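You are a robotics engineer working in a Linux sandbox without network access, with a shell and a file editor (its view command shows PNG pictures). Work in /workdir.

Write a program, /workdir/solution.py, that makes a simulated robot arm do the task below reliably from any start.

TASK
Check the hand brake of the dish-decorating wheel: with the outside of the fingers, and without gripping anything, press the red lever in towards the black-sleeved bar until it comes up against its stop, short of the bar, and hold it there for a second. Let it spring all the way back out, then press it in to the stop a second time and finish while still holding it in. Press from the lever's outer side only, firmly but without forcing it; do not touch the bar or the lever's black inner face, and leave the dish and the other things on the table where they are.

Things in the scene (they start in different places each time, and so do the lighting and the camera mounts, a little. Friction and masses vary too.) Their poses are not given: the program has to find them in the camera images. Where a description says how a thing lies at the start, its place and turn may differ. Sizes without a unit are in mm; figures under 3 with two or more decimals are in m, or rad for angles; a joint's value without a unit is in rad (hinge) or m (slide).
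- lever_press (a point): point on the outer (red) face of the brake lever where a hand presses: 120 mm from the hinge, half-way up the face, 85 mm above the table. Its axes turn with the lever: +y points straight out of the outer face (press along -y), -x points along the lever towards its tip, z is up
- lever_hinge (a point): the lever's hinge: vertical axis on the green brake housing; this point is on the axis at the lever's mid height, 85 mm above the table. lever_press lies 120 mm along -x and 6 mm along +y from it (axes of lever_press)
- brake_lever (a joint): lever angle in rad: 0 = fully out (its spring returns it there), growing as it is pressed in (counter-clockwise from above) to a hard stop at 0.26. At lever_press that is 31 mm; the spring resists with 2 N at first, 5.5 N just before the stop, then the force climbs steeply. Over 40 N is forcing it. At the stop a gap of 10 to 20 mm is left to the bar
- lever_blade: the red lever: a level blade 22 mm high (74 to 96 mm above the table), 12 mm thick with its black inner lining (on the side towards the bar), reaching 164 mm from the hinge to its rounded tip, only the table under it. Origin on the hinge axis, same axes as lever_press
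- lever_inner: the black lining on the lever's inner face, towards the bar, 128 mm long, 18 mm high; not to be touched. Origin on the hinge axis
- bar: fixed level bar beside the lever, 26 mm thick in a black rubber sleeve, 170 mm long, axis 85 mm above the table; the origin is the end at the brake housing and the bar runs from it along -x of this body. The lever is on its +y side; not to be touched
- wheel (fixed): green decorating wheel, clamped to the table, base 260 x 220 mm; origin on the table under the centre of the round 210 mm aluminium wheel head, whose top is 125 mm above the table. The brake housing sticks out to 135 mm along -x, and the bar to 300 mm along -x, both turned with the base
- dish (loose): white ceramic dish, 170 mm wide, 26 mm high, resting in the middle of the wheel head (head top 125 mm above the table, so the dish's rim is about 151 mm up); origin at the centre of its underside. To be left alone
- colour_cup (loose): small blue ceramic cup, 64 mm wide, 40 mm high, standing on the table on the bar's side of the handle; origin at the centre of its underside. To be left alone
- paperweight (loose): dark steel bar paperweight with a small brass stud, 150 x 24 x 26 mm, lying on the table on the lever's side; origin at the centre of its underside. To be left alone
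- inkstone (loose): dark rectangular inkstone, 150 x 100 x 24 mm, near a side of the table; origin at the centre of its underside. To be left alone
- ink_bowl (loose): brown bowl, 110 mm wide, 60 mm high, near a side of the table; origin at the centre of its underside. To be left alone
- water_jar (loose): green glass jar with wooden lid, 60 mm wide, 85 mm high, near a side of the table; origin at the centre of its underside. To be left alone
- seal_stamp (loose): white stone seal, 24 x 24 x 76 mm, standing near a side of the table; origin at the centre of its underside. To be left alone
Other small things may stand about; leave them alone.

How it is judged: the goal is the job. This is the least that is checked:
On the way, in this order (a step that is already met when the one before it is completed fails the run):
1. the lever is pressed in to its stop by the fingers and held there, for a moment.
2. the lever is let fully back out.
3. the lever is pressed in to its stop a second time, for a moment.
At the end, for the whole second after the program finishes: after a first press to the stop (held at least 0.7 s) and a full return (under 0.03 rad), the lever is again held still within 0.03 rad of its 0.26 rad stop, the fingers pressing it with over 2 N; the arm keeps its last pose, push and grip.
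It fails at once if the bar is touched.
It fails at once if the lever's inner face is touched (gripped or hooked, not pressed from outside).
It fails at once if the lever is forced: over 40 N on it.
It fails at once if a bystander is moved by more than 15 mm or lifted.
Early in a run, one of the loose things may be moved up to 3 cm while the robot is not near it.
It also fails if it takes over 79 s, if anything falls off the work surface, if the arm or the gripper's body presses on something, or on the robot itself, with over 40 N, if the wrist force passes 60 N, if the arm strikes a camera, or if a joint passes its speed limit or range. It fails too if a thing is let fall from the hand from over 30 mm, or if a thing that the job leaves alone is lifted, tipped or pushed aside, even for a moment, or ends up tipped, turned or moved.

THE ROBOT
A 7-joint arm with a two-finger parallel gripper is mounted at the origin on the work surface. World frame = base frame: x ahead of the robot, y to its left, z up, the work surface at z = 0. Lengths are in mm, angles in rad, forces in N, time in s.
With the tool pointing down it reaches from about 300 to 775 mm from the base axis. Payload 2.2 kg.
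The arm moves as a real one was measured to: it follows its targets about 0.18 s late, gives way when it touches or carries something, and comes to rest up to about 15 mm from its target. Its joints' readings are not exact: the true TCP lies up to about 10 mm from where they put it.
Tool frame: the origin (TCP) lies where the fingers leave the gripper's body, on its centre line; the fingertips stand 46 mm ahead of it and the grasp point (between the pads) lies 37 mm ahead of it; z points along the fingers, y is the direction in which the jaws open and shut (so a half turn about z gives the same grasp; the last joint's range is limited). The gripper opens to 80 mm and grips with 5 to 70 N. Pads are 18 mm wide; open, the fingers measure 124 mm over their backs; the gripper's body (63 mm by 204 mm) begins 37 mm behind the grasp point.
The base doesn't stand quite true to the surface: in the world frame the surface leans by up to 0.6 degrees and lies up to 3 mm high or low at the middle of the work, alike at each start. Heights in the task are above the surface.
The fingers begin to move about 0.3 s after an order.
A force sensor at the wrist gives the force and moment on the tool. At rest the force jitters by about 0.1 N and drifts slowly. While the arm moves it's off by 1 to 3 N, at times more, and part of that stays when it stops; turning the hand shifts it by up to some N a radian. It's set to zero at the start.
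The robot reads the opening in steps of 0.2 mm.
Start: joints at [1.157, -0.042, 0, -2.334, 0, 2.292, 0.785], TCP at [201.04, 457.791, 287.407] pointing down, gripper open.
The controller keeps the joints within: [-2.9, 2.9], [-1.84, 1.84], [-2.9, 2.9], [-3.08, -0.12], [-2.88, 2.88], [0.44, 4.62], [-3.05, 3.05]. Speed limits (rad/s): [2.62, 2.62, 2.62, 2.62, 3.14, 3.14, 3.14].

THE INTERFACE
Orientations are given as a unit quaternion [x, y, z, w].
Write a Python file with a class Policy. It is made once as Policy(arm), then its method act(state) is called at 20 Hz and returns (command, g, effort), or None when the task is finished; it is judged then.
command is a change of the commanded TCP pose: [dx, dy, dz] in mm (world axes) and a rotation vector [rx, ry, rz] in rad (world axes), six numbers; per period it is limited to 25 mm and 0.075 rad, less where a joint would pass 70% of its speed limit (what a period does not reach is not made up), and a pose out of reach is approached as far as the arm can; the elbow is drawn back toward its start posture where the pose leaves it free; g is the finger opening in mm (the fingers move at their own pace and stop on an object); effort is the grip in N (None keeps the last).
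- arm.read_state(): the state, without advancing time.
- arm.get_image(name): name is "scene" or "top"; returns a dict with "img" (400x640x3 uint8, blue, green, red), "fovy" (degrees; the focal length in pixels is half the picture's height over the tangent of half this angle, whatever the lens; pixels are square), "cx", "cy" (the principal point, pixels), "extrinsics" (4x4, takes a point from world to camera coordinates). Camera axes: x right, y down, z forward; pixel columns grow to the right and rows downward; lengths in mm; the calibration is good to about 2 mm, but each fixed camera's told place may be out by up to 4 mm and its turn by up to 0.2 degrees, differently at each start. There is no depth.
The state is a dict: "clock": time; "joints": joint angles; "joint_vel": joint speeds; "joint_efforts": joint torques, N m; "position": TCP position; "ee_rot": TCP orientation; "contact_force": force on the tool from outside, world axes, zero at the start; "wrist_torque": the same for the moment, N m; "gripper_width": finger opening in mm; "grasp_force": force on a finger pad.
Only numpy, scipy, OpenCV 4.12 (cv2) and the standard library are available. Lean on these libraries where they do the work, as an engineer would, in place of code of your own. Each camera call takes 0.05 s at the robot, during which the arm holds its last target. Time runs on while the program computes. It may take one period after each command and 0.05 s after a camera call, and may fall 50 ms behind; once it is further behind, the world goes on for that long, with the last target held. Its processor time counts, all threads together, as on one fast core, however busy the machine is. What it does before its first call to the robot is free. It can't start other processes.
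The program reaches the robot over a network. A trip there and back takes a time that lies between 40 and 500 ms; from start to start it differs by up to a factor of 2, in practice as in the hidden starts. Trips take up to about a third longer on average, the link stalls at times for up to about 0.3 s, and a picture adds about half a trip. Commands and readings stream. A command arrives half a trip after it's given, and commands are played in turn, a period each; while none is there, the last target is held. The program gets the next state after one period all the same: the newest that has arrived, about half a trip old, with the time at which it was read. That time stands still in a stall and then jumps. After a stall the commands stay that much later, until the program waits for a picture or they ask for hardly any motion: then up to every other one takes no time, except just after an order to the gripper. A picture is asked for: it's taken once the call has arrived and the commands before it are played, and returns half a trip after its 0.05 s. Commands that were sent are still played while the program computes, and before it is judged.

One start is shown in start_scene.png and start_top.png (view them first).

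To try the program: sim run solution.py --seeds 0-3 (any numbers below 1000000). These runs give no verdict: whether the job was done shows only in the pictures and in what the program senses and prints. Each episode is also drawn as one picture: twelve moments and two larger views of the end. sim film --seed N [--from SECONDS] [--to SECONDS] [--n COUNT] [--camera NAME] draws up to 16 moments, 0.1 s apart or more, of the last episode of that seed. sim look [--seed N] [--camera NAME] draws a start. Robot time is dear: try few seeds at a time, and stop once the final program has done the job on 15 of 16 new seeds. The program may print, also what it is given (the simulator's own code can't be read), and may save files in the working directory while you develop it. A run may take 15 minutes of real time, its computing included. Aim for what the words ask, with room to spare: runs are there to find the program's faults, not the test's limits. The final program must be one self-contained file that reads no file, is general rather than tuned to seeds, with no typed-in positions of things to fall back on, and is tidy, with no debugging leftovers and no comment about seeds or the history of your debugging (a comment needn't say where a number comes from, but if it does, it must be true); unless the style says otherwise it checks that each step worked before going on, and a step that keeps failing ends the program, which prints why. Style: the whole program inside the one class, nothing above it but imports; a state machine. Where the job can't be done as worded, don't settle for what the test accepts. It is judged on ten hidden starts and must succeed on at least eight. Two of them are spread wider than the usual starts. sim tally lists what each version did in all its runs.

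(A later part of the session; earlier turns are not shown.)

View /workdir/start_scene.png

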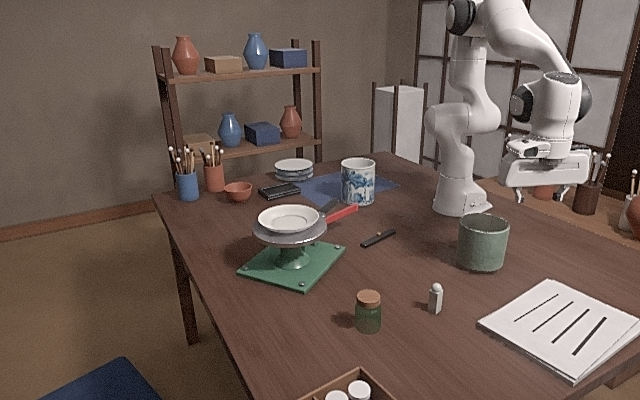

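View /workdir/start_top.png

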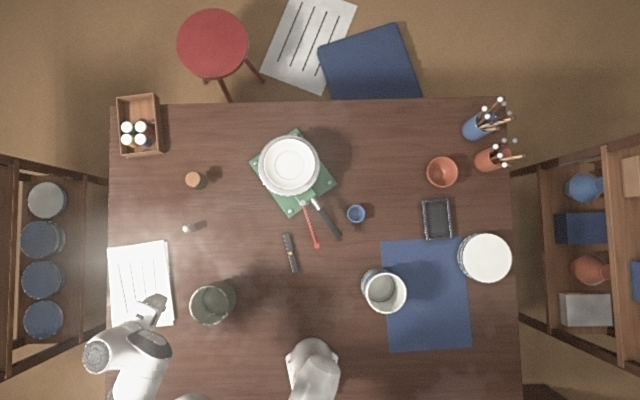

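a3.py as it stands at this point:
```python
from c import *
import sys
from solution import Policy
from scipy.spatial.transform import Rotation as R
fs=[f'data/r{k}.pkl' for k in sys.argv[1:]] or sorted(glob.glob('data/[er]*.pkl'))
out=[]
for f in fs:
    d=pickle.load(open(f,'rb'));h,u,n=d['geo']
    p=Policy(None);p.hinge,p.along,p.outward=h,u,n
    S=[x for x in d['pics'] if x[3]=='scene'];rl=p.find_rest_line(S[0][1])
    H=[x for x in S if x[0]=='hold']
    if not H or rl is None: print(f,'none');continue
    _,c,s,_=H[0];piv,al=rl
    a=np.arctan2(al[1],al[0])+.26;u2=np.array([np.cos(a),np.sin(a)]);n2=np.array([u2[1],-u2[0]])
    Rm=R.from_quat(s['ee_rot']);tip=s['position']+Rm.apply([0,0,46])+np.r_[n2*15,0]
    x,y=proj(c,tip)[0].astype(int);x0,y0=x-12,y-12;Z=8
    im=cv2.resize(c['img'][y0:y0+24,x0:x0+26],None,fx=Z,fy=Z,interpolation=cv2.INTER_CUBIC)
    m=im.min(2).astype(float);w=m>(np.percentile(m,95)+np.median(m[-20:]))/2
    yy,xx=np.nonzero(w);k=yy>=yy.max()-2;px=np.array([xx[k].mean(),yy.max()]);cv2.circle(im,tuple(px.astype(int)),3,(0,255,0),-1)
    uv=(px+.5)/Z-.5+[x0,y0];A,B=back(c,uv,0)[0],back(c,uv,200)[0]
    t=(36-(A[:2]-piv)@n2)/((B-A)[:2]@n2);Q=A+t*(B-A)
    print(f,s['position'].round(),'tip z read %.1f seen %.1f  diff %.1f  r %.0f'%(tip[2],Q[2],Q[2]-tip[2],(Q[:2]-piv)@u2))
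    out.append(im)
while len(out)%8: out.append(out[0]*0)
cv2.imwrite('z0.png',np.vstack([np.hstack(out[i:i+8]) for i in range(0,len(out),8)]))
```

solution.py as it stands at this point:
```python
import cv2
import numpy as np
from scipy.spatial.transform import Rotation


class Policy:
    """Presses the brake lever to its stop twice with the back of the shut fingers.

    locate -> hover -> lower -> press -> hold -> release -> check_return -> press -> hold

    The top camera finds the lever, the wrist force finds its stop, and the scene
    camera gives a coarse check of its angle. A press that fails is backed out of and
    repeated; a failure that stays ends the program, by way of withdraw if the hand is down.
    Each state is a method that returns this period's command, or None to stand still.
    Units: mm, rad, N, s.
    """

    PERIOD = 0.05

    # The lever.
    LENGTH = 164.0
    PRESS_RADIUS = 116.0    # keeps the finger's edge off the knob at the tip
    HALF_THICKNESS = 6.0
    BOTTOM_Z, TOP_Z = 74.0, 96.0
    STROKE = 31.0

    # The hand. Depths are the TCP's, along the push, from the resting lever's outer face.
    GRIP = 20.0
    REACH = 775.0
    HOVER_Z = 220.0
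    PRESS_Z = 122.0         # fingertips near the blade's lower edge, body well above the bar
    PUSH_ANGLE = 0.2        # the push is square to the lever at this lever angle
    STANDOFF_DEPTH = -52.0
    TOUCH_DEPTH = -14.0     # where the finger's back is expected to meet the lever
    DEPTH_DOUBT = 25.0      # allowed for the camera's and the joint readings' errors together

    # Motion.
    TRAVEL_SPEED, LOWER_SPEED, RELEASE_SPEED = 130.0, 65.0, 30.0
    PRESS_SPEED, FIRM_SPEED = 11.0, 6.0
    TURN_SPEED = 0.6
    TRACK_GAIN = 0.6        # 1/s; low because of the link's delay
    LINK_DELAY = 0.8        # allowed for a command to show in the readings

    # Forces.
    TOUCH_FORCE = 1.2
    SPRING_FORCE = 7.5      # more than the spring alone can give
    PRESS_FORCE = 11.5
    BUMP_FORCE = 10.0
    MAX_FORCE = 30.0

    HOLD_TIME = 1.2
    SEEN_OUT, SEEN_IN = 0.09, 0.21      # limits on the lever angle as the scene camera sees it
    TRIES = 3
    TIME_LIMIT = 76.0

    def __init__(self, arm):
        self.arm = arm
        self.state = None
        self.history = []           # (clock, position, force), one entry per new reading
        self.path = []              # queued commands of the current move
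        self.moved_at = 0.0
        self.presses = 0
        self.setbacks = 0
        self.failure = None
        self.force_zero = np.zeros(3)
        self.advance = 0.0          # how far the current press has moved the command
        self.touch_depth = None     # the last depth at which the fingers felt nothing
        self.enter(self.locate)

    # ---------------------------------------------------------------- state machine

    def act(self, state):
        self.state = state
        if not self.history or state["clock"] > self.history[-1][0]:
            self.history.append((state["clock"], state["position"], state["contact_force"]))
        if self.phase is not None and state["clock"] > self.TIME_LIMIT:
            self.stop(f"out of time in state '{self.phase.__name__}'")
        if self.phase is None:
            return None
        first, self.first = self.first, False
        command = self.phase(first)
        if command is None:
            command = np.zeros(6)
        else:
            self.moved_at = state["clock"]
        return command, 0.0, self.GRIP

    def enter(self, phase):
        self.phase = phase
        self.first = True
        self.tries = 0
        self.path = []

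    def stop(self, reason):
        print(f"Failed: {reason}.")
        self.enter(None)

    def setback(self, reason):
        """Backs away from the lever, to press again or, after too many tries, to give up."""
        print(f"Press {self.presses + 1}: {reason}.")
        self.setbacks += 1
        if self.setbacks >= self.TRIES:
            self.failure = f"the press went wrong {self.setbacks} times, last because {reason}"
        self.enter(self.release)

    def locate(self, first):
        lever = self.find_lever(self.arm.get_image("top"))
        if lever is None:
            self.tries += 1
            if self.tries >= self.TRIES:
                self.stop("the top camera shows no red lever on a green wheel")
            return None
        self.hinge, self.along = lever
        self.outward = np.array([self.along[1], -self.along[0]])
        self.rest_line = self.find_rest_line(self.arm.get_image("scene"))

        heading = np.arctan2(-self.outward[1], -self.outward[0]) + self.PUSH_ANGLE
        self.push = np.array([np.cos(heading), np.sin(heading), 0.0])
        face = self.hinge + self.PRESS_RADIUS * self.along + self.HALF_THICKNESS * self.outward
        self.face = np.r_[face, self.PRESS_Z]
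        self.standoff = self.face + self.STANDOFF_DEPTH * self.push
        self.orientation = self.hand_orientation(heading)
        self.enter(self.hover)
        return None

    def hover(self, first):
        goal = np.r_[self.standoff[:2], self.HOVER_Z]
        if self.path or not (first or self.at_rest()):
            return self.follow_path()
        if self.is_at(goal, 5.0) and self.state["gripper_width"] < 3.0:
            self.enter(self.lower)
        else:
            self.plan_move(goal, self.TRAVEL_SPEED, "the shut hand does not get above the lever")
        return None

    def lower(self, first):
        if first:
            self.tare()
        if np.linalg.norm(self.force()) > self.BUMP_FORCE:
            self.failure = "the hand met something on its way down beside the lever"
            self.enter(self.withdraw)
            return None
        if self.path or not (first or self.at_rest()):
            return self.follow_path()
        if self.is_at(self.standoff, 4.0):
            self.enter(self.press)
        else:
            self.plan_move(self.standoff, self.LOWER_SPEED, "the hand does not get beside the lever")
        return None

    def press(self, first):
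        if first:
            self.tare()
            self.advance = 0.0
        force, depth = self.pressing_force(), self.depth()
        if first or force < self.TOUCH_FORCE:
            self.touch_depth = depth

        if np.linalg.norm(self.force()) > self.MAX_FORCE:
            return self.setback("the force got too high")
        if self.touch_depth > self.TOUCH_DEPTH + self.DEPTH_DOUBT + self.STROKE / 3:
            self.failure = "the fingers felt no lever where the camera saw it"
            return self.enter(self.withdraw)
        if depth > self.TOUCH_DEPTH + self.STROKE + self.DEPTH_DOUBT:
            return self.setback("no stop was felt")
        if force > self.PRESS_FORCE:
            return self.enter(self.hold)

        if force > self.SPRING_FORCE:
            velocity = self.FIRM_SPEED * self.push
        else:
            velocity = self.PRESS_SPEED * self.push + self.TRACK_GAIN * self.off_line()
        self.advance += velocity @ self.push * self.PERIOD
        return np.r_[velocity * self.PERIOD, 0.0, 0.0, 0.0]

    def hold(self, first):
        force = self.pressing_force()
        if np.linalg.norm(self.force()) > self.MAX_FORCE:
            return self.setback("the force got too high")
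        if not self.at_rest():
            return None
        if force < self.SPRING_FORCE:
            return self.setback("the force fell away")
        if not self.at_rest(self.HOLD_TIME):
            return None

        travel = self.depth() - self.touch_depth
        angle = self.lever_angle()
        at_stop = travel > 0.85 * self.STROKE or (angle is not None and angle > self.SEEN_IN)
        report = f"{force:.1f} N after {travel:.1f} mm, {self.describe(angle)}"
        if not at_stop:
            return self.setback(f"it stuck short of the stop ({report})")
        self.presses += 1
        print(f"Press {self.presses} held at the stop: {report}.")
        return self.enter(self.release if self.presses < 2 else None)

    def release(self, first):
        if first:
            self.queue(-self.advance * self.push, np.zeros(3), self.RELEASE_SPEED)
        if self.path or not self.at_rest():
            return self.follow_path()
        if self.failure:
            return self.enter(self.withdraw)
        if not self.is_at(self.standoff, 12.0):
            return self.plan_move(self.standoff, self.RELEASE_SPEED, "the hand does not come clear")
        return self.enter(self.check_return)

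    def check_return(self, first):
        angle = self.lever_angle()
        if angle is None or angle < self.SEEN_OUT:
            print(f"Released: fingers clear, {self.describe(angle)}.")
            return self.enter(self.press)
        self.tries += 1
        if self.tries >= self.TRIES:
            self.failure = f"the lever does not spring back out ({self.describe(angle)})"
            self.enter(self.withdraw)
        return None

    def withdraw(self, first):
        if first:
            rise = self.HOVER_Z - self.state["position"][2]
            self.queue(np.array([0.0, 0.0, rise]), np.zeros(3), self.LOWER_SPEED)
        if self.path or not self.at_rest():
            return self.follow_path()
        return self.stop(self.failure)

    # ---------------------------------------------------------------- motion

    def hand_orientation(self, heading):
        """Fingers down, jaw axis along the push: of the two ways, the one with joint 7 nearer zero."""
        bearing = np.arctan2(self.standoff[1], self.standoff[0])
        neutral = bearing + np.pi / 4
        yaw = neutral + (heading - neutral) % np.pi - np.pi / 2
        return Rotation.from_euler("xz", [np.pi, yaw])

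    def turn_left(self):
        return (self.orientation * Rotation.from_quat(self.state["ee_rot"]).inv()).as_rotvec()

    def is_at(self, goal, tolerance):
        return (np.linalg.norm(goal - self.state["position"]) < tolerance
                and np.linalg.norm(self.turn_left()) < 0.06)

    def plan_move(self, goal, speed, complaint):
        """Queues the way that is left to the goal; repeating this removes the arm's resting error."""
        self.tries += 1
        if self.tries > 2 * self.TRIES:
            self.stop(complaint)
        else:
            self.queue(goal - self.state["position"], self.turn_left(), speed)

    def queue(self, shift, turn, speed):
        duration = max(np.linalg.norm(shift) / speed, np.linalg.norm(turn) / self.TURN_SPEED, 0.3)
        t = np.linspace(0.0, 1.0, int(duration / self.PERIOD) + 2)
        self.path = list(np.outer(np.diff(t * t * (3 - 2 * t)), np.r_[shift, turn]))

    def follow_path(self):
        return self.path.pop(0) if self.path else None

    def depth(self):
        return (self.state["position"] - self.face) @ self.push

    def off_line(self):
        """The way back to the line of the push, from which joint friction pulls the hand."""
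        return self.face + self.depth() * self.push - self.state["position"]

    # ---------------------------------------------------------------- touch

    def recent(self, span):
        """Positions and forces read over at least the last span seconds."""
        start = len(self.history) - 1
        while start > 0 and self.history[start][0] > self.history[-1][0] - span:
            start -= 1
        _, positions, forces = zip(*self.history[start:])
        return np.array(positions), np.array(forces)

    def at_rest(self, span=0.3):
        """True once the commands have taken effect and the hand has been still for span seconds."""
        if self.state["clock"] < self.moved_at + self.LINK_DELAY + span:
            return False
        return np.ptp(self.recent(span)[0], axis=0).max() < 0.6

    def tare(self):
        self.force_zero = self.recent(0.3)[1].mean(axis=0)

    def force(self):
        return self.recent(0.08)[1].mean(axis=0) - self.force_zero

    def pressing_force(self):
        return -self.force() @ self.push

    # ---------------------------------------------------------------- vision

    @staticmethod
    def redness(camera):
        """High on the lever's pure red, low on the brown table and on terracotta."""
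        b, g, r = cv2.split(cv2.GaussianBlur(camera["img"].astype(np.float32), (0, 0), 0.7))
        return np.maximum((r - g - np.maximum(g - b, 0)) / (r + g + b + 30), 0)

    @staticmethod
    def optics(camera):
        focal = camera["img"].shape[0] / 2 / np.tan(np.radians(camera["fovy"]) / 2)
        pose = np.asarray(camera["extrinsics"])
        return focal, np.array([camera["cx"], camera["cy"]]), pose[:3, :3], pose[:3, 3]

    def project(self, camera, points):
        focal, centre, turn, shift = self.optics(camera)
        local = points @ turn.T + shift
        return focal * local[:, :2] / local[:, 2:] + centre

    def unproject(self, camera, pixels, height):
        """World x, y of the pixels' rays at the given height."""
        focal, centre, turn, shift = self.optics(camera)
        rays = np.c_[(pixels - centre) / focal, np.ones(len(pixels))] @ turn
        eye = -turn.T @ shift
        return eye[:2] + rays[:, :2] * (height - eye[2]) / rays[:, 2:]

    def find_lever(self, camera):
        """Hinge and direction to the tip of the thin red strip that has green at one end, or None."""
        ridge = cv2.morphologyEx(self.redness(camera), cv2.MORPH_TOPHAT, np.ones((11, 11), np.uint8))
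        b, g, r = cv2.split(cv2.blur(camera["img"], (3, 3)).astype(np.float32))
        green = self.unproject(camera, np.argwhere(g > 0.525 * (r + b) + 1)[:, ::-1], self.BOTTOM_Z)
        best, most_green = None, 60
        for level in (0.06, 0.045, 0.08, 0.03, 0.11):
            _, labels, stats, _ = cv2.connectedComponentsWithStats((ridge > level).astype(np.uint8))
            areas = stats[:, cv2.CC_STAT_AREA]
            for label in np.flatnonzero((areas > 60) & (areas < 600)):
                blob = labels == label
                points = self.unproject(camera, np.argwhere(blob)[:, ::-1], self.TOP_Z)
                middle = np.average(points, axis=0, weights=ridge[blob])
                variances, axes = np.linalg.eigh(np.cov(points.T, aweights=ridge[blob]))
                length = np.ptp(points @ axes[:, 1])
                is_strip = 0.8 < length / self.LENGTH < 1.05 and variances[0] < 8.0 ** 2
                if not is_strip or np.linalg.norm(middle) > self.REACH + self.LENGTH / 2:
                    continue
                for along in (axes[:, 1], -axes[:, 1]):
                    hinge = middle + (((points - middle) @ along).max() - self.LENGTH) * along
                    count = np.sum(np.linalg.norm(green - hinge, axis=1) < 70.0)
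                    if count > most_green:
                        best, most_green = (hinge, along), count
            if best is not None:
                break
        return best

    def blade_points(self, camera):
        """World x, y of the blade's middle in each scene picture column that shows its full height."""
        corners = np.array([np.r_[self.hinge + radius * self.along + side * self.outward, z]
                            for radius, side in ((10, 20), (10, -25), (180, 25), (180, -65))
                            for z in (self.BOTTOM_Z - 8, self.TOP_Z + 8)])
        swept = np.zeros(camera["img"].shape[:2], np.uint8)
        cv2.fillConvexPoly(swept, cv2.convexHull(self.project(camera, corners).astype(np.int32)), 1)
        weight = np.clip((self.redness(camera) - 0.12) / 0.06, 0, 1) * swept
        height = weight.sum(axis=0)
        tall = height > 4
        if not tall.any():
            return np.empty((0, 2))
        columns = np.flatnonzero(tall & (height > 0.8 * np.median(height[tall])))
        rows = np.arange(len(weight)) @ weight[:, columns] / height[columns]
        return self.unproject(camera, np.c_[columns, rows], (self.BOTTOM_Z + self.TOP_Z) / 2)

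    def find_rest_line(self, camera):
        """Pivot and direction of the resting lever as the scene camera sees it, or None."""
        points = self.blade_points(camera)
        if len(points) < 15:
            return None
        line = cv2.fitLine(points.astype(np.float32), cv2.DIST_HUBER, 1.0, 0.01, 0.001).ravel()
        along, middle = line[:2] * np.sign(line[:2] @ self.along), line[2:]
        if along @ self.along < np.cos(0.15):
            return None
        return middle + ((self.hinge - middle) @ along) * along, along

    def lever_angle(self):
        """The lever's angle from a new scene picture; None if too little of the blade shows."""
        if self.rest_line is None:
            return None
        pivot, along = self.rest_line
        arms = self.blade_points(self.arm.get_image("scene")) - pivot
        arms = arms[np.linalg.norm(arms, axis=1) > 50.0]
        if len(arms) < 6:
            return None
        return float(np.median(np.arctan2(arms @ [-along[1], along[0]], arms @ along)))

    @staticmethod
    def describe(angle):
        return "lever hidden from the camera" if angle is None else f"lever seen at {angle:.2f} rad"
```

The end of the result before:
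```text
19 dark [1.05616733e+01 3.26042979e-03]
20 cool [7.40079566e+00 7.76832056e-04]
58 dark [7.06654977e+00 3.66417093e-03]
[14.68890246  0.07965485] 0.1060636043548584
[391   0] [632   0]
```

```bash
cd /workdir; cat solution.py tail.py > dev.py; sim run dev.py --seeds 100,222,236 | tee o.txt; python3 a2.py $(grep ' id ' o.txt | awk '{print $2}'); cp z0.png z1.png; python3 a3.py $(grep ' id ' o.txt | awk '{print $2}')
```

View /workdir/z1.png

```text
seed 100: ran (42.13 s)
  peaks (forces smoothed over 0.04 s; joint_speed as a share of its limit): {'wrist_N': 15.37, 'joint_speed': 0.26}
  printed:
    Press 1 held at the stop: 15.0 N after 35.4 mm, lever seen at 0.25 rad.
    Released: fingers clear, lever seen at -0.01 rad.
    Press 2 held at the stop: 14.8 N after 35.5 mm, lever seen at 0.25 rad.
    id -43.65
seed 222: ran (43.23 s)
  peaks (forces smoothed over 0.04 s; joint_speed as a share of its limit): {'wrist_N': 18.38, 'joint_speed': 0.12}
  printed:
    Press 1 held at the stop: 13.4 N after 34.1 mm, lever seen at 0.27 rad.
    Released: fingers clear, lever seen at -0.01 rad.
    Press 2 held at the stop: 13.6 N after 34.7 mm, lever seen at 0.27 rad.
    id -29.85
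seed 236: ran (44.52 s)
  peaks (forces smoothed over 0.04 s; joint_speed as a share of its limit): {'wrist_N': 16.3, 'joint_speed': 0.14}
  printed:
    Press 1 held at the stop: 13.5 N after 32.7 mm, lever seen at 0.33 rad.
    Released: fingers clear, lever seen at -0.05 rad.
    Press 2 held at the stop: 13.5 N after 32.3 mm, lever seen at 0.30 rad.
    id -47.73
seed 100 drawn, picture: /workdir/pics/film_17_100.png
seed 222 drawn, picture: /workdir/pics/film_17_222.png
seed 236 drawn, picture: /workdir/pics/film_17_236.png
3 run
data/r-43.65.pkl [623. 221. 122.]
  locate        0.0-0.0 end [ 120.3 -468.4  163.9] U -468.4 -468.4 z 163.9 163.9 F [0. 0. 0.] T [-0.   -0.01  0.  ]
  hover         1.5-8.5 end [-52.1  -0.3  97.9] U -468.4 0.0 z 94.7 163.9 F [-0.8 -0.   0.1] T [ 0.07 -0.01  0.01]
  lower         8.6-11.4 end [-50.1  -0.2   1.1] U -0.8 0.1 z 0.7 98.1 F [-0.8 -0.1  0.4] T [0.07 0.02 0.01]
  press         11.5-20.3 end [ 7.9 -3.2  0.6] U -3.2 4.3 z -5.0 1.3 F [-12.7  -2.   -2.7] T [-0.35  2.38  0.02]
  hold          20.4-22.3 end [ 8.5 -3.3  0.7] U -3.3 -3.2 z 0.6 0.8 F [-15.9  -1.8  -3.3] T [-0.31  2.94  0.04]
  release       23.1-27.5 end [-50.1   2.4   4.5] U -3.5 2.4 z 0.7 5.7 F [-1.  -0.1  0. ] T [ 0.07 -0.02  0.01]
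  check_return  27.6-27.6 end [-50.1   2.4   4.5] U 2.4 2.4 z 4.5 4.5 F [-0.8 -0.2  0.1] T [ 0.08 -0.02  0.  ]
  press         28.4-37.4 end [ 8.  -3.3  0.6] U -3.3 2.4 z -4.9 4.6 F [-13.   -3.2  -2.3] T [-0.56  2.39 -0.  ]
  hold          37.4-39.3 end [ 8.5 -3.5  0.7] U -3.5 -3.3 z 0.6 0.8 F [-15.7  -3.   -3.2] T [-0.52  2.91  0.02]
data/r-29.85.pkl [426.  75. 122.]
  locate        0.0-0.0 end [-443.2   -3.6  163.9] U -3.6 -3.6 z 163.9 163.9 F [0. 0. 0.] T [-0.   -0.    0.01]
  hover         1.2-7.1 end [-51.9  -1.5  97.5] U -6.2 3.9 z 97.4 164.0 F [0.3 0.6 0.4] T [0.01 0.   0.  ]
  lower         7.1-9.8 end [-51.9   1.3   0.7] U -1.5 4.1 z 0.7 97.7 F [0.4 0.7 0.2] T [ 0.01 -0.    0.01]
  press         9.8-19.1 end [20.2 -3.5 -0.3] U -3.7 1.3 z -0.5 1.6 F [-11.5  -7.    5. ] T [-1.49  2.22 -0.07]
  hold          19.2-21.1 end [20.6 -3.5 -0.2] U -3.5 -3.5 z -0.3 -0.2 F [-13.1  -7.4   5.6] T [-1.55  2.58 -0.07]
  release       21.9-28.0 end [-53.3   1.9  -3.7] U -3.5 13.8 z -6.1 0.3 F [ 0.2  0.7 -0. ] T [ 0.01 -0.    0.  ]
  check_return  28.1-28.1 end [-53.4   1.9  -3.7] U 1.9 1.9 z -3.7 -3.7 F [0.3 0.8 0.2] T [ 0.01 -0.01  0.  ]
  press         28.7-38.7 end [20.6 -4.6  2.6] U -5.6 1.9 z -3.7 3.1 F [-11.5  -8.4   7.1] T [-1.8   2.29 -0.1 ]
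  hold          38.8-40.7 end [21.  -4.6  2.7] U -4.6 -4.5 z 2.6 2.7 F [-13.1  -8.8   8. ] T [-1.87  2.65 -0.11]
data/r-47.73.pkl [ 476. -161.  122.]
  locate        0.0-0.0 end [-670.1  -99.1  163.9] U -99.1 -99.1 z 163.9 163.9 F [0. 0. 0.] T [-0. -0.  0.]
  hover         1.1-8.6 end [-52.1  -0.1  98. ] U -99.1 -0.1 z 98.0 163.9 F [ 0.3 -0.4  0.2] T [0.01 0.   0.01]
  lower         8.6-11.3 end [-51.2   1.9   0.6] U -0.1 3.8 z 0.5 98.0 F [0.1 0.  0.2] T [ 0.01 -0.    0.01]
  press         11.3-20.7 end [20.5 -2.4 -0.2] U -2.6 2.0 z -0.7 1.8 F [-11.5  -6.2   3.9] T [-1.17  2.21 -0.01]
  hold          20.8-22.7 end [20.8 -2.4 -0.1] U -2.4 -2.4 z -0.2 -0.1 F [-13.4  -6.6   4.8] T [-1.25  2.56 -0.02]
  release       23.3-29.5 end [-53.9   0.8   0.7] U -2.4 11.3 z -7.1 0.7 F [0.3 0.1 0.2] T [ 0.01 -0.01  0.01]
  check_return  29.5-29.5 end [-53.9   0.8   0.6] U 0.8 0.8 z 0.6 0.6 F [0.2 0.1 0.2] T [ 0.   -0.    0.01]
  press         30.2-40.2 end [20.4 -3.1  0.7] U -3.8 0.8 z 0.5 5.7 F [-11.6  -6.8   5.9] T [-1.28  2.24 -0.04]
  hold          40.2-42.2 end [20.7 -3.   0.8] U -3.1 -3.0 z 0.7 0.8 F [-13.2  -7.    6.6] T [-1.31  2.55 -0.05]
data/r-43.65.pkl [615. 217. 123.] tip z read 76.8 seen 79.0  diff 2.3  r 126
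data/r-29.85.pkl [433.  56. 122.] tip z read 75.8 seen 79.6  diff 3.8  r 100
data/r-47.73.pkl [ 480. -182.  122.] tip z read 75.9 seen 77.5  diff 1.6  r 92
```

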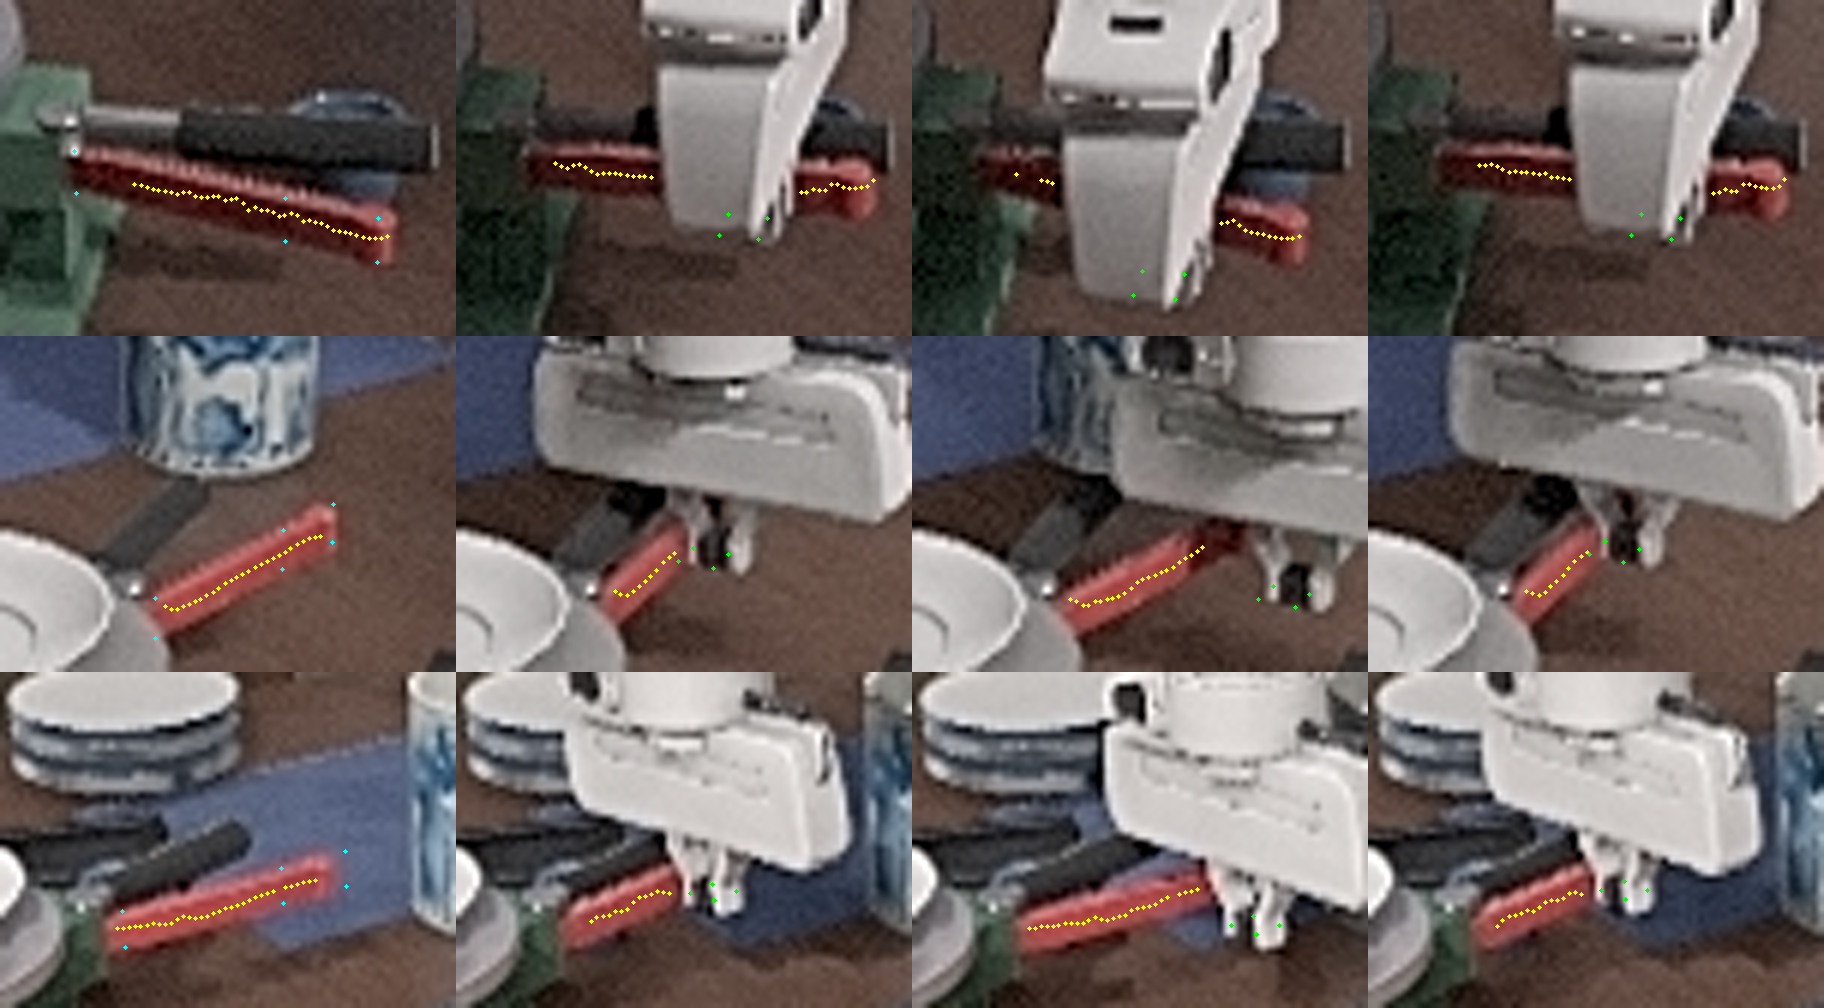

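```bash
cd /workdir; python3 - <<'E'
s=open('solution.py').read()
def rep(a,b):
    global s
    assert s.count(a)==1,a
    s=s.replace(a,b)
rep('''        if force > self.SPRING_FORCE:
            velocity = self.FIRM_SPEED * self.push
        else:
            velocity = self.PRESS_SPEED * self.push + self.TRACK_GAIN * self.off_line()
        self.advance += velocity @ self.push * self.PERIOD
''','''        velocity = (self.FIRM_SPEED if force > self.SPRING_FORCE else self.PRESS_SPEED) * self.push
        if force < 2 * self.TOUCH_FORCE:    # once on the lever, steering would only build side load
            velocity += self.TRACK_GAIN * self.off_line()
        self.advance += velocity * self.PERIOD
''')
rep("self.advance = 0.0          # how","self.advance = np.zeros(3)  # how")
rep("            self.advance = 0.0\n","            self.advance = np.zeros(3)\n")
rep("-self.advance * self.push,","-self.advance,")
open('solution.py','w').write(s)
E
cat solution.py tail.py > dev.py; sim run dev.py --seeds 7,222 | tee o.txt; python3 a2.py $(grep ' id ' o.txt | awk '{print $2}')
```

```text
seed 7: ran (42.18 s)
  peaks (forces smoothed over 0.04 s; joint_speed as a share of its limit): {'wrist_N': 16.9, 'joint_speed': 0.38}
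  printed:
    Press 1 held at the stop: 15.7 N after 34.0 mm, lever seen at 0.19 rad.
    Released: fingers clear, lever seen at 0.00 rad.
    Press 2 held at the stop: 15.0 N after 34.4 mm, lever seen at 0.18 rad.
    id -33.58
seed 222: ran (43.28 s)
  peaks (forces smoothed over 0.04 s; joint_speed as a share of its limit): {'wrist_N': 15.59, 'joint_speed': 0.12}
  printed:
    Press 1 held at the stop: 13.5 N after 34.0 mm, lever seen at 0.26 rad.
    Released: fingers clear, lever seen at -0.01 rad.
    Press 2 held at the stop: 13.7 N after 34.3 mm, lever seen at 0.27 rad.
    id -29.85
seed 7 drawn, picture: /workdir/pics/film_19_7.png
seed 222 drawn, picture: /workdir/pics/film_19_222.png
2 run
data/r-33.58.pkl [443. 322. 122.]
  locate        0.0-0.0 end [ -10.  -277.8  163.9] U -277.8 -277.8 z 163.9 163.9 F [0. 0. 0.] T [-0.   -0.    0.01]
  hover         1.7-7.4 end [-52.   -0.2  98.2] U -277.8 0.2 z 96.0 164.0 F [ 0.4 -1.1  0.1] T [ 0.03 -0.04 -0.01]
  lower         7.5-10.3 end [-51.9  -0.2   0.7] U -0.6 0.5 z 0.5 98.2 F [-0.2 -1.1  0.1] T [ 0.04 -0.01 -0.01]
  press         10.4-19.7 end [10.3 -4.2  0.1] U -4.3 4.0 z -6.3 0.7 F [-11.9  -1.9  -4.8] T [-0.2   2.43  0.02]
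  hold          19.8-21.7 end [11.  -4.5  0.3] U -4.5 -4.3 z 0.1 0.3 F [-15.7  -1.8  -5.9] T [-0.19  3.14  0.05]
  release       22.5-27.1 end [-51.5   3.    0.9] U -4.6 3.0 z 0.3 4.3 F [ 0.4 -0.9  0.1] T [ 0.05 -0.07 -0.01]
  check_return  27.1-27.1 end [-51.5   3.    0.8] U 3.0 3.0 z 0.8 0.8 F [ 0.2 -0.9 -0.1] T [ 0.05 -0.05 -0.01]
  press         28.1-37.4 end [10.3 -4.8  0. ] U -4.8 2.9 z -6.4 0.9 F [-11.8  -3.1  -4.3] T [-0.4   2.36 -0.  ]
  hold          37.5-39.3 end [10.9 -5.   0.1] U -5.1 -4.9 z 0.0 0.2 F [-14.7  -3.1  -5.5] T [-0.43  2.97  0.02]
data/r-29.85.pkl [426.  75. 122.]
  locate        0.0-0.0 end [-443.2   -3.6  163.9] U -3.6 -3.6 z 163.9 163.9 F [0. 0. 0.] T [-0.   -0.    0.01]
  hover         1.2-7.1 end [-51.9  -1.5  97.5] U -6.2 3.9 z 97.4 164.0 F [0.3 0.6 0.4] T [0.01 0.   0.  ]
  lower         7.1-9.8 end [-51.9   1.3   0.7] U -1.5 4.1 z 0.7 97.7 F [0.4 0.7 0.2] T [ 0.01 -0.    0.01]
  press         9.8-19.1 end [20.2 -4.1 -0.4] U -4.1 1.3 z -0.5 1.6 F [-11.5  -4.    4.2] T [-0.89  2.23 -0.02]
  hold          19.2-21.1 end [20.5 -4.1 -0.3] U -4.1 -4.1 z -0.4 -0.3 F [-13.1  -4.4   4.9] T [-0.97  2.6  -0.02]
  release       21.9-28.0 end [-53.5   1.1  -1.5] U -4.1 9.8 z -4.9 -0.3 F [ 0.2  0.7 -0. ] T [ 0.01 -0.    0.  ]
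  check_return  28.1-28.1 end [-53.6   1.1  -1.5] U 1.1 1.1 z -1.5 -1.5 F [0.3 0.8 0.2] T [ 0.01 -0.    0.  ]
  press         28.7-38.8 end [20.9 -6.5  3.7] U -6.5 1.1 z -1.5 4.0 F [-11.6  -3.8   4.3] T [-0.89  2.37 -0.01]
  hold          38.8-40.8 end [21.2 -6.5  3.8] U -6.5 -6.5 z 3.7 3.8 F [-13.3  -4.2   4.9] T [-0.97  2.72 -0.02]
```

```bash
cd /workdir; sed -i "s/# keeps the finger's edge off the knob at the tip/# leaves room between the finger and the knob at the tip/" solution.py; sed -n 1,215p solution.py; sim run solution.py --seeds 5000-5007
```

```text
import cv2
import numpy as np
from scipy.spatial.transform import Rotation


class Policy:
    """Presses the brake lever to its stop twice with the back of the shut fingers.

    locate -> hover -> lower -> press -> hold -> release -> check_return -> press -> hold

    The top camera finds the lever, the wrist force finds its stop, and the scene
    camera gives a coarse check of its angle. A press that fails is backed out of and
    repeated; a failure that stays ends the program, by way of withdraw if the hand is down.
    Each state is a method that returns this period's command, or None to stand still.
    Units: mm, rad, N, s.
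    """

    PERIOD = 0.05

    # The lever.
    LENGTH = 164.0
    PRESS_RADIUS = 116.0    # leaves room between the finger and the knob at the tip
    HALF_THICKNESS = 6.0
    BOTTOM_Z, TOP_Z = 74.0, 96.0
    STROKE = 31.0

    # The hand. Depths are the TCP's, along the push, from the resting lever's outer face.
    GRIP = 20.0
    REACH = 775.0
    HOVER_Z = 220.0
    PRESS_Z = 122.0         # fingertips near the blade's lower edge, body well above the bar
    PUSH_ANGLE = 0.2        # the push is square to the lever at this lever angle
    STANDOFF_DEPTH = -52.0
    TOUCH_DEPTH = -14.0     # where the finger's back is expected to meet the lever
    DEPTH_DOUBT = 25.0      # allowed for the camera's and the joint readings' errors together

    # Motion.
    TRAVEL_SPEED, LOWER_SPEED, RELEASE_SPEED = 130.0, 65.0, 30.0
    PRESS_SPEED, FIRM_SPEED = 11.0, 6.0
    TURN_SPEED = 0.6
    TRACK_GAIN = 0.6        # 1/s; low because of the link's delay
    LINK_DELAY = 0.8        # allowed for a command to show in the readings

    # Forces.
    TOUCH_FORCE = 1.2
    SPRING_FORCE = 7.5      # more than the spring alone can give
    PRESS_FORCE = 11.5
    BUMP_FORCE = 10.0
    MAX_FORCE = 30.0

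    HOLD_TIME = 1.2
    SEEN_OUT, SEEN_IN = 0.09, 0.21      # limits on the lever angle as the scene camera sees it
    TRIES = 3
    TIME_LIMIT = 76.0

    def __init__(self, arm):
        self.arm = arm
        self.state = None
        self.history = []           # (clock, position, force), one entry per new reading
        self.path = []              # queued commands of the current move
        self.moved_at = 0.0
        self.presses = 0
        self.setbacks = 0
        self.failure = None
        self.force_zero = np.zeros(3)
        self.advance = np.zeros(3)  # how far the current press has moved the command
        self.touch_depth = None     # the last depth at which the fingers felt nothing
        self.enter(self.locate)

    # ---------------------------------------------------------------- state machine

    def act(self, state):
        self.state = state
        if not self.history or state["clock"] > self.history[-1][0]:
            self.history.append((state["clock"], state["position"], state["contact_force"]))
        if self.phase is not None and state["clock"] > self.TIME_LIMIT:
            self.stop(f"out of time in state '{self.phase.__name__}'")
        if self.phase is None:
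            return None
        first, self.first = self.first, False
        command = self.phase(first)
        if command is None:
            command = np.zeros(6)
        else:
            self.moved_at = state["clock"]
        return command, 0.0, self.GRIP

    def enter(self, phase):
        self.phase = phase
        self.first = True
        self.tries = 0
        self.path = []

    def stop(self, reason):
        print(f"Failed: {reason}.")
        self.enter(None)

    def setback(self, reason):
        """Backs away from the lever, to press again or, after too many tries, to give up."""
        print(f"Press {self.presses + 1}: {reason}.")
        self.setbacks += 1
        if self.setbacks >= self.TRIES:
            self.failure = f"the press went wrong {self.setbacks} times, last because {reason}"
        self.enter(self.release)

    def locate(self, first):
        lever = self.find_lever(self.arm.get_image("top"))
        if lever is None:
            self.tries += 1
            if self.tries >= self.TRIES:
                self.stop("the top camera shows no red lever on a green wheel")
            return None
        self.hinge, self.along = lever
        self.outward = np.array([self.along[1], -self.along[0]])
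        self.rest_line = self.find_rest_line(self.arm.get_image("scene"))

        heading = np.arctan2(-self.outward[1], -self.outward[0]) + self.PUSH_ANGLE
        self.push = np.array([np.cos(heading), np.sin(heading), 0.0])
        face = self.hinge + self.PRESS_RADIUS * self.along + self.HALF_THICKNESS * self.outward
        self.face = np.r_[face, self.PRESS_Z]
        self.standoff = self.face + self.STANDOFF_DEPTH * self.push
        self.orientation = self.hand_orientation(heading)
        self.enter(self.hover)
        return None

    def hover(self, first):
        goal = np.r_[self.standoff[:2], self.HOVER_Z]
        if self.path or not (first or self.at_rest()):
            return self.follow_path()
        if self.is_at(goal, 5.0) and self.state["gripper_width"] < 3.0:
            self.enter(self.lower)
        else:
            self.plan_move(goal, self.TRAVEL_SPEED, "the shut hand does not get above the lever")
        return None

    def lower(self, first):
        if first:
            self.tare()
        if np.linalg.norm(self.force()) > self.BUMP_FORCE:
            self.failure = "the hand met something on its way down beside the lever"
            self.enter(self.withdraw)
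            return None
        if self.path or not (first or self.at_rest()):
            return self.follow_path()
        if self.is_at(self.standoff, 4.0):
            self.enter(self.press)
        else:
            self.plan_move(self.standoff, self.LOWER_SPEED, "the hand does not get beside the lever")
        return None

    def press(self, first):
        if first:
            self.tare()
            self.advance = np.zeros(3)
        force, depth = self.pressing_force(), self.depth()
        if first or force < self.TOUCH_FORCE:
            self.touch_depth = depth

        if np.linalg.norm(self.force()) > self.MAX_FORCE:
            return self.setback("the force got too high")
        if self.touch_depth > self.TOUCH_DEPTH + self.DEPTH_DOUBT + self.STROKE / 3:
            self.failure = "the fingers felt no lever where the camera saw it"
            return self.enter(self.withdraw)
        if depth > self.TOUCH_DEPTH + self.STROKE + self.DEPTH_DOUBT:
            return self.setback("no stop was felt")
        if force > self.PRESS_FORCE:
            return self.enter(self.hold)

        velocity = (self.FIRM_SPEED if force > self.SPRING_FORCE else self.PRESS_SPEED) * self.push
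        if force < 2 * self.TOUCH_FORCE:    # once on the lever, steering would only build side load
            velocity += self.TRACK_GAIN * self.off_line()
        self.advance += velocity * self.PERIOD
        return np.r_[velocity * self.PERIOD, 0.0, 0.0, 0.0]

    def hold(self, first):
        force = self.pressing_force()
        if np.linalg.norm(self.force()) > self.MAX_FORCE:
            return self.setback("the force got too high")
        if not self.at_rest():
            return None
        if force < self.SPRING_FORCE:
            return self.setback("the force fell away")
        if not self.at_rest(self.HOLD_TIME):
            return None

        travel = self.depth() - self.touch_depth
        angle = self.lever_angle()
        at_stop = travel > 0.85 * self.STROKE or (angle is not None and angle > self.SEEN_IN)
        report = f"{force:.1f} N after {travel:.1f} mm, {self.describe(angle)}"
        if not at_stop:
            return self.setback(f"it stuck short of the stop ({report})")
        self.presses += 1
        print(f"Press {self.presses} held at the stop: {report}.")
        return self.enter(self.release if self.presses < 2 else None)

    def release(self, first):
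        if first:
            self.queue(-self.advance, np.zeros(3), self.RELEASE_SPEED)
        if self.path or not self.at_rest():
            return self.follow_path()
        if self.failure:
            return self.enter(self.withdraw)
        if not self.is_at(self.standoff, 12.0):
            return self.plan_move(self.standoff, self.RELEASE_SPEED, "the hand does not come clear")
        return self.enter(self.check_return)

    def check_return(self, first):
        angle = self.lever_angle()
        if angle is None or angle < self.SEEN_OUT:
            print(f"Released: fingers clear, {self.describe(angle)}.")
            return self.enter(self.press)
        self.tries += 1
        if self.tries >= self.TRIES:
            self.failure = f"the lever does not spring back out ({self.describe(angle)})"
            self.enter(self.withdraw)
seed 5000: ran (43.88 s)
  peaks (forces smoothed over 0.04 s; joint_speed as a share of its limit): {'wrist_N': 15.26, 'joint_speed': 0.27}
  printed:
    Press 1 held at the stop: 14.5 N after 35.5 mm, lever seen at 0.27 rad.
    Released: fingers clear, lever seen at -0.00 rad.
    Press 2 held at the stop: 14.6 N after 35.6 mm, lever seen at 0.27 rad.
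seed 5001: ran (42.48 s)
  peaks (forces smoothed over 0.04 s; joint_speed as a share of its limit): {'wrist_N': 13.93, 'joint_speed': 0.1}
  printed:
    Press 1 held at the stop: 13.6 N after 34.7 mm, lever seen at 0.26 rad.
    Released: fingers clear, lever seen at -0.02 rad.
    Press 2 held at the stop: 13.4 N after 34.9 mm, lever seen at 0.26 rad.
seed 5002: ran (42.64 s)
  peaks (forces smoothed over 0.04 s; joint_speed as a share of its limit): {'wrist_N': 14.34, 'joint_speed': 0.1}
  printed:
    Press 1 held at the stop: 13.8 N after 31.9 mm, lever seen at 0.23 rad.
    Released: fingers clear, lever seen at -0.01 rad.
    Press 2 held at the stop: 14.1 N after 32.3 mm, lever seen at 0.22 rad.
seed 5003: ran (41.83 s)
  peaks (forces smoothed over 0.04 s; joint_speed as a share of its limit): {'wrist_N': 13.98, 'joint_speed': 0.12}
  printed:
    Press 1 held at the stop: 13.8 N after 35.5 mm, lever seen at 0.39 rad.
    Released: fingers clear, lever seen at 0.01 rad.
    Press 2 held at the stop: 13.4 N after 32.9 mm, lever seen at 0.39 rad.
seed 5004: ran (44.12 s)
  peaks (forces smoothed over 0.04 s; joint_speed as a share of its limit): {'wrist_N': 14.05, 'joint_speed': 0.13}
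  printed:
    Press 1 held at the stop: 14.0 N after 35.8 mm, lever seen at 0.27 rad.
    Released: fingers clear, lever seen at 0.02 rad.
    Press 2 held at the stop: 14.0 N after 33.7 mm, lever seen at 0.28 rad.
seed 5005: ran (41.45 s)
  peaks (forces smoothed over 0.04 s; joint_speed as a share of its limit): {'wrist_N': 14.91, 'joint_speed': 0.12}
  printed:
    Press 1 held at the stop: 13.0 N after 34.1 mm, lever seen at 0.28 rad.
    Released: fingers clear, lever seen at -0.02 rad.
    Press 2 held at the stop: 13.1 N after 34.9 mm, lever seen at 0.29 rad.
seed 5006: ran (42.48 s)
  peaks (forces smoothed over 0.04 s; joint_speed as a share of its limit): {'wrist_N': 14.94, 'joint_speed': 0.31}
  printed:
    Press 1 held at the stop: 14.0 N after 35.4 mm, lever seen at 0.29 rad.
    Released: fingers clear, lever seen at 0.02 rad.
    Press 2 held at the stop: 14.2 N after 35.5 mm, lever seen at 0.29 rad.
seed 5007: ran (42.23 s)
  peaks (forces smoothed over 0.04 s; joint_speed as a share of its limit): {'wrist_N': 13.59, 'joint_speed': 0.12}
  printed:
    Press 1 held at the stop: 13.5 N after 33.7 mm, lever seen at 0.30 rad.
    Released: fingers clear, lever seen at -0.02 rad.
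    Press 2 held at the stop: 13.0 N after 33.7 mm, lever seen at 0.29 rad.
seed 5000 drawn, picture: /workdir/pics/film_27_5000.png
seed 5001 drawn, picture: /workdir/pics/film_27_5001.png
seed 5002 drawn, picture: /workdir/pics/film_27_5002.png
seed 5003 drawn, picture: /workdir/pics/film_27_5003.png
seed 5004 drawn, picture: /workdir/pics/film_27_5004.png
seed 5005 drawn, picture: /workdir/pics/film_27_5005.png
seed 5006 drawn, picture: /workdir/pics/film_27_5006.png
seed 5007 drawn, picture: /workdir/pics/film_27_5007.png
8 run
```

View /workdir/pics/film_27_5003.png

```bash
cd /workdir; sim look --seed 5003 --camera scene; python3 -c "
import cv2,numpy as np
T=[cv2.resize(cv2.imread(f'pics/film_27_{s}.png')[790:950,790:1010],None,fx=2,fy=2,interpolation=cv2.INTER_CUBIC) for s in range(5000,5008)]
cv2.imwrite('z0.png',np.vstack([np.hstack(T[:4]),np.hstack(T[4:])]))"
```

View /workdir/z0.png

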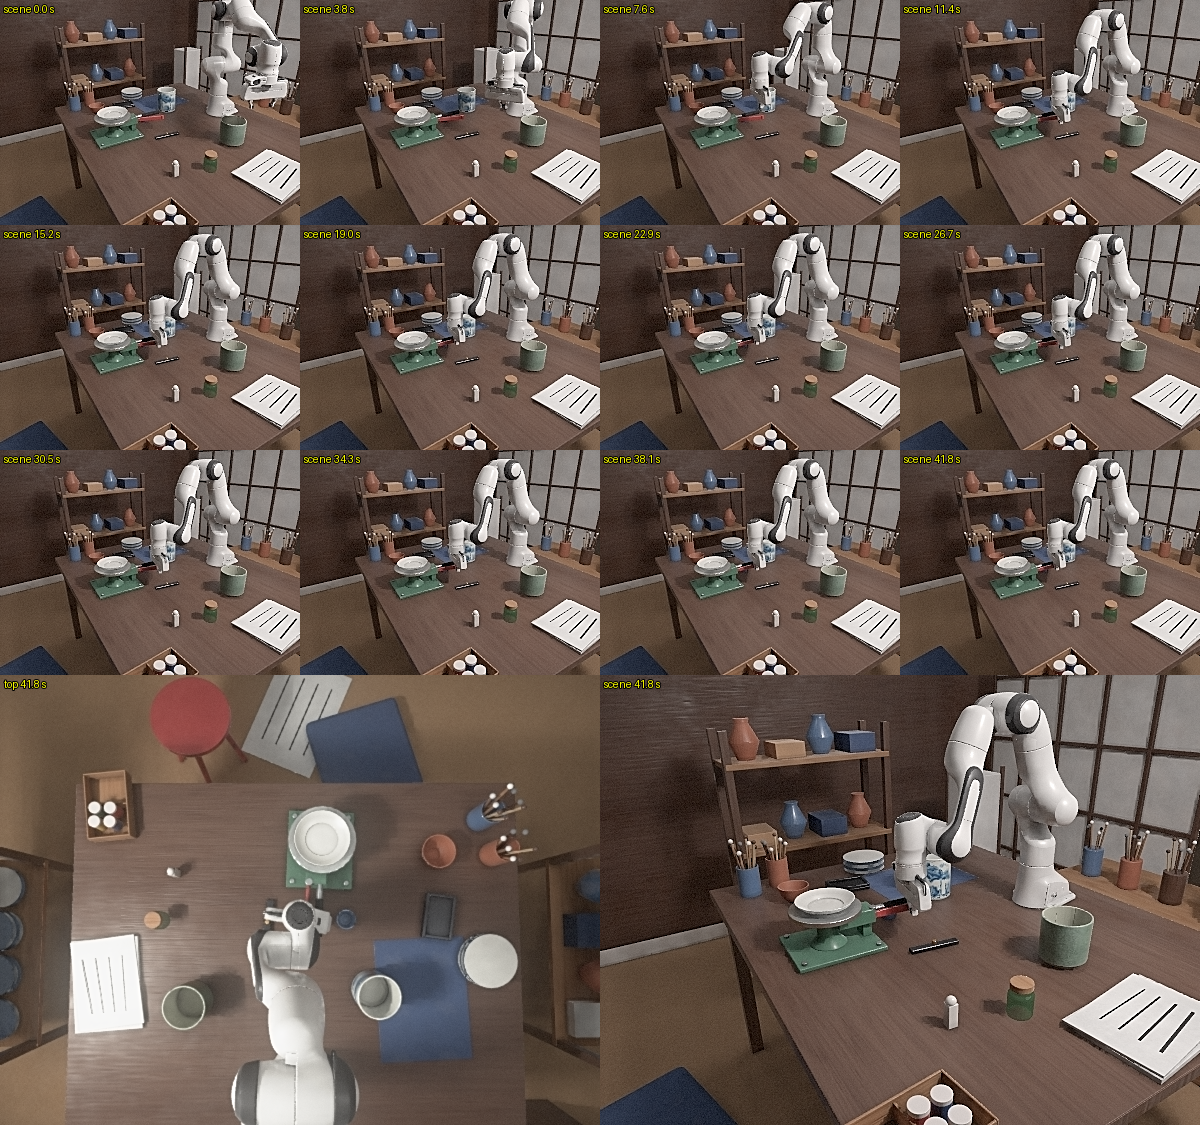

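```text
picture: /workdir/pics/look_81.png
```

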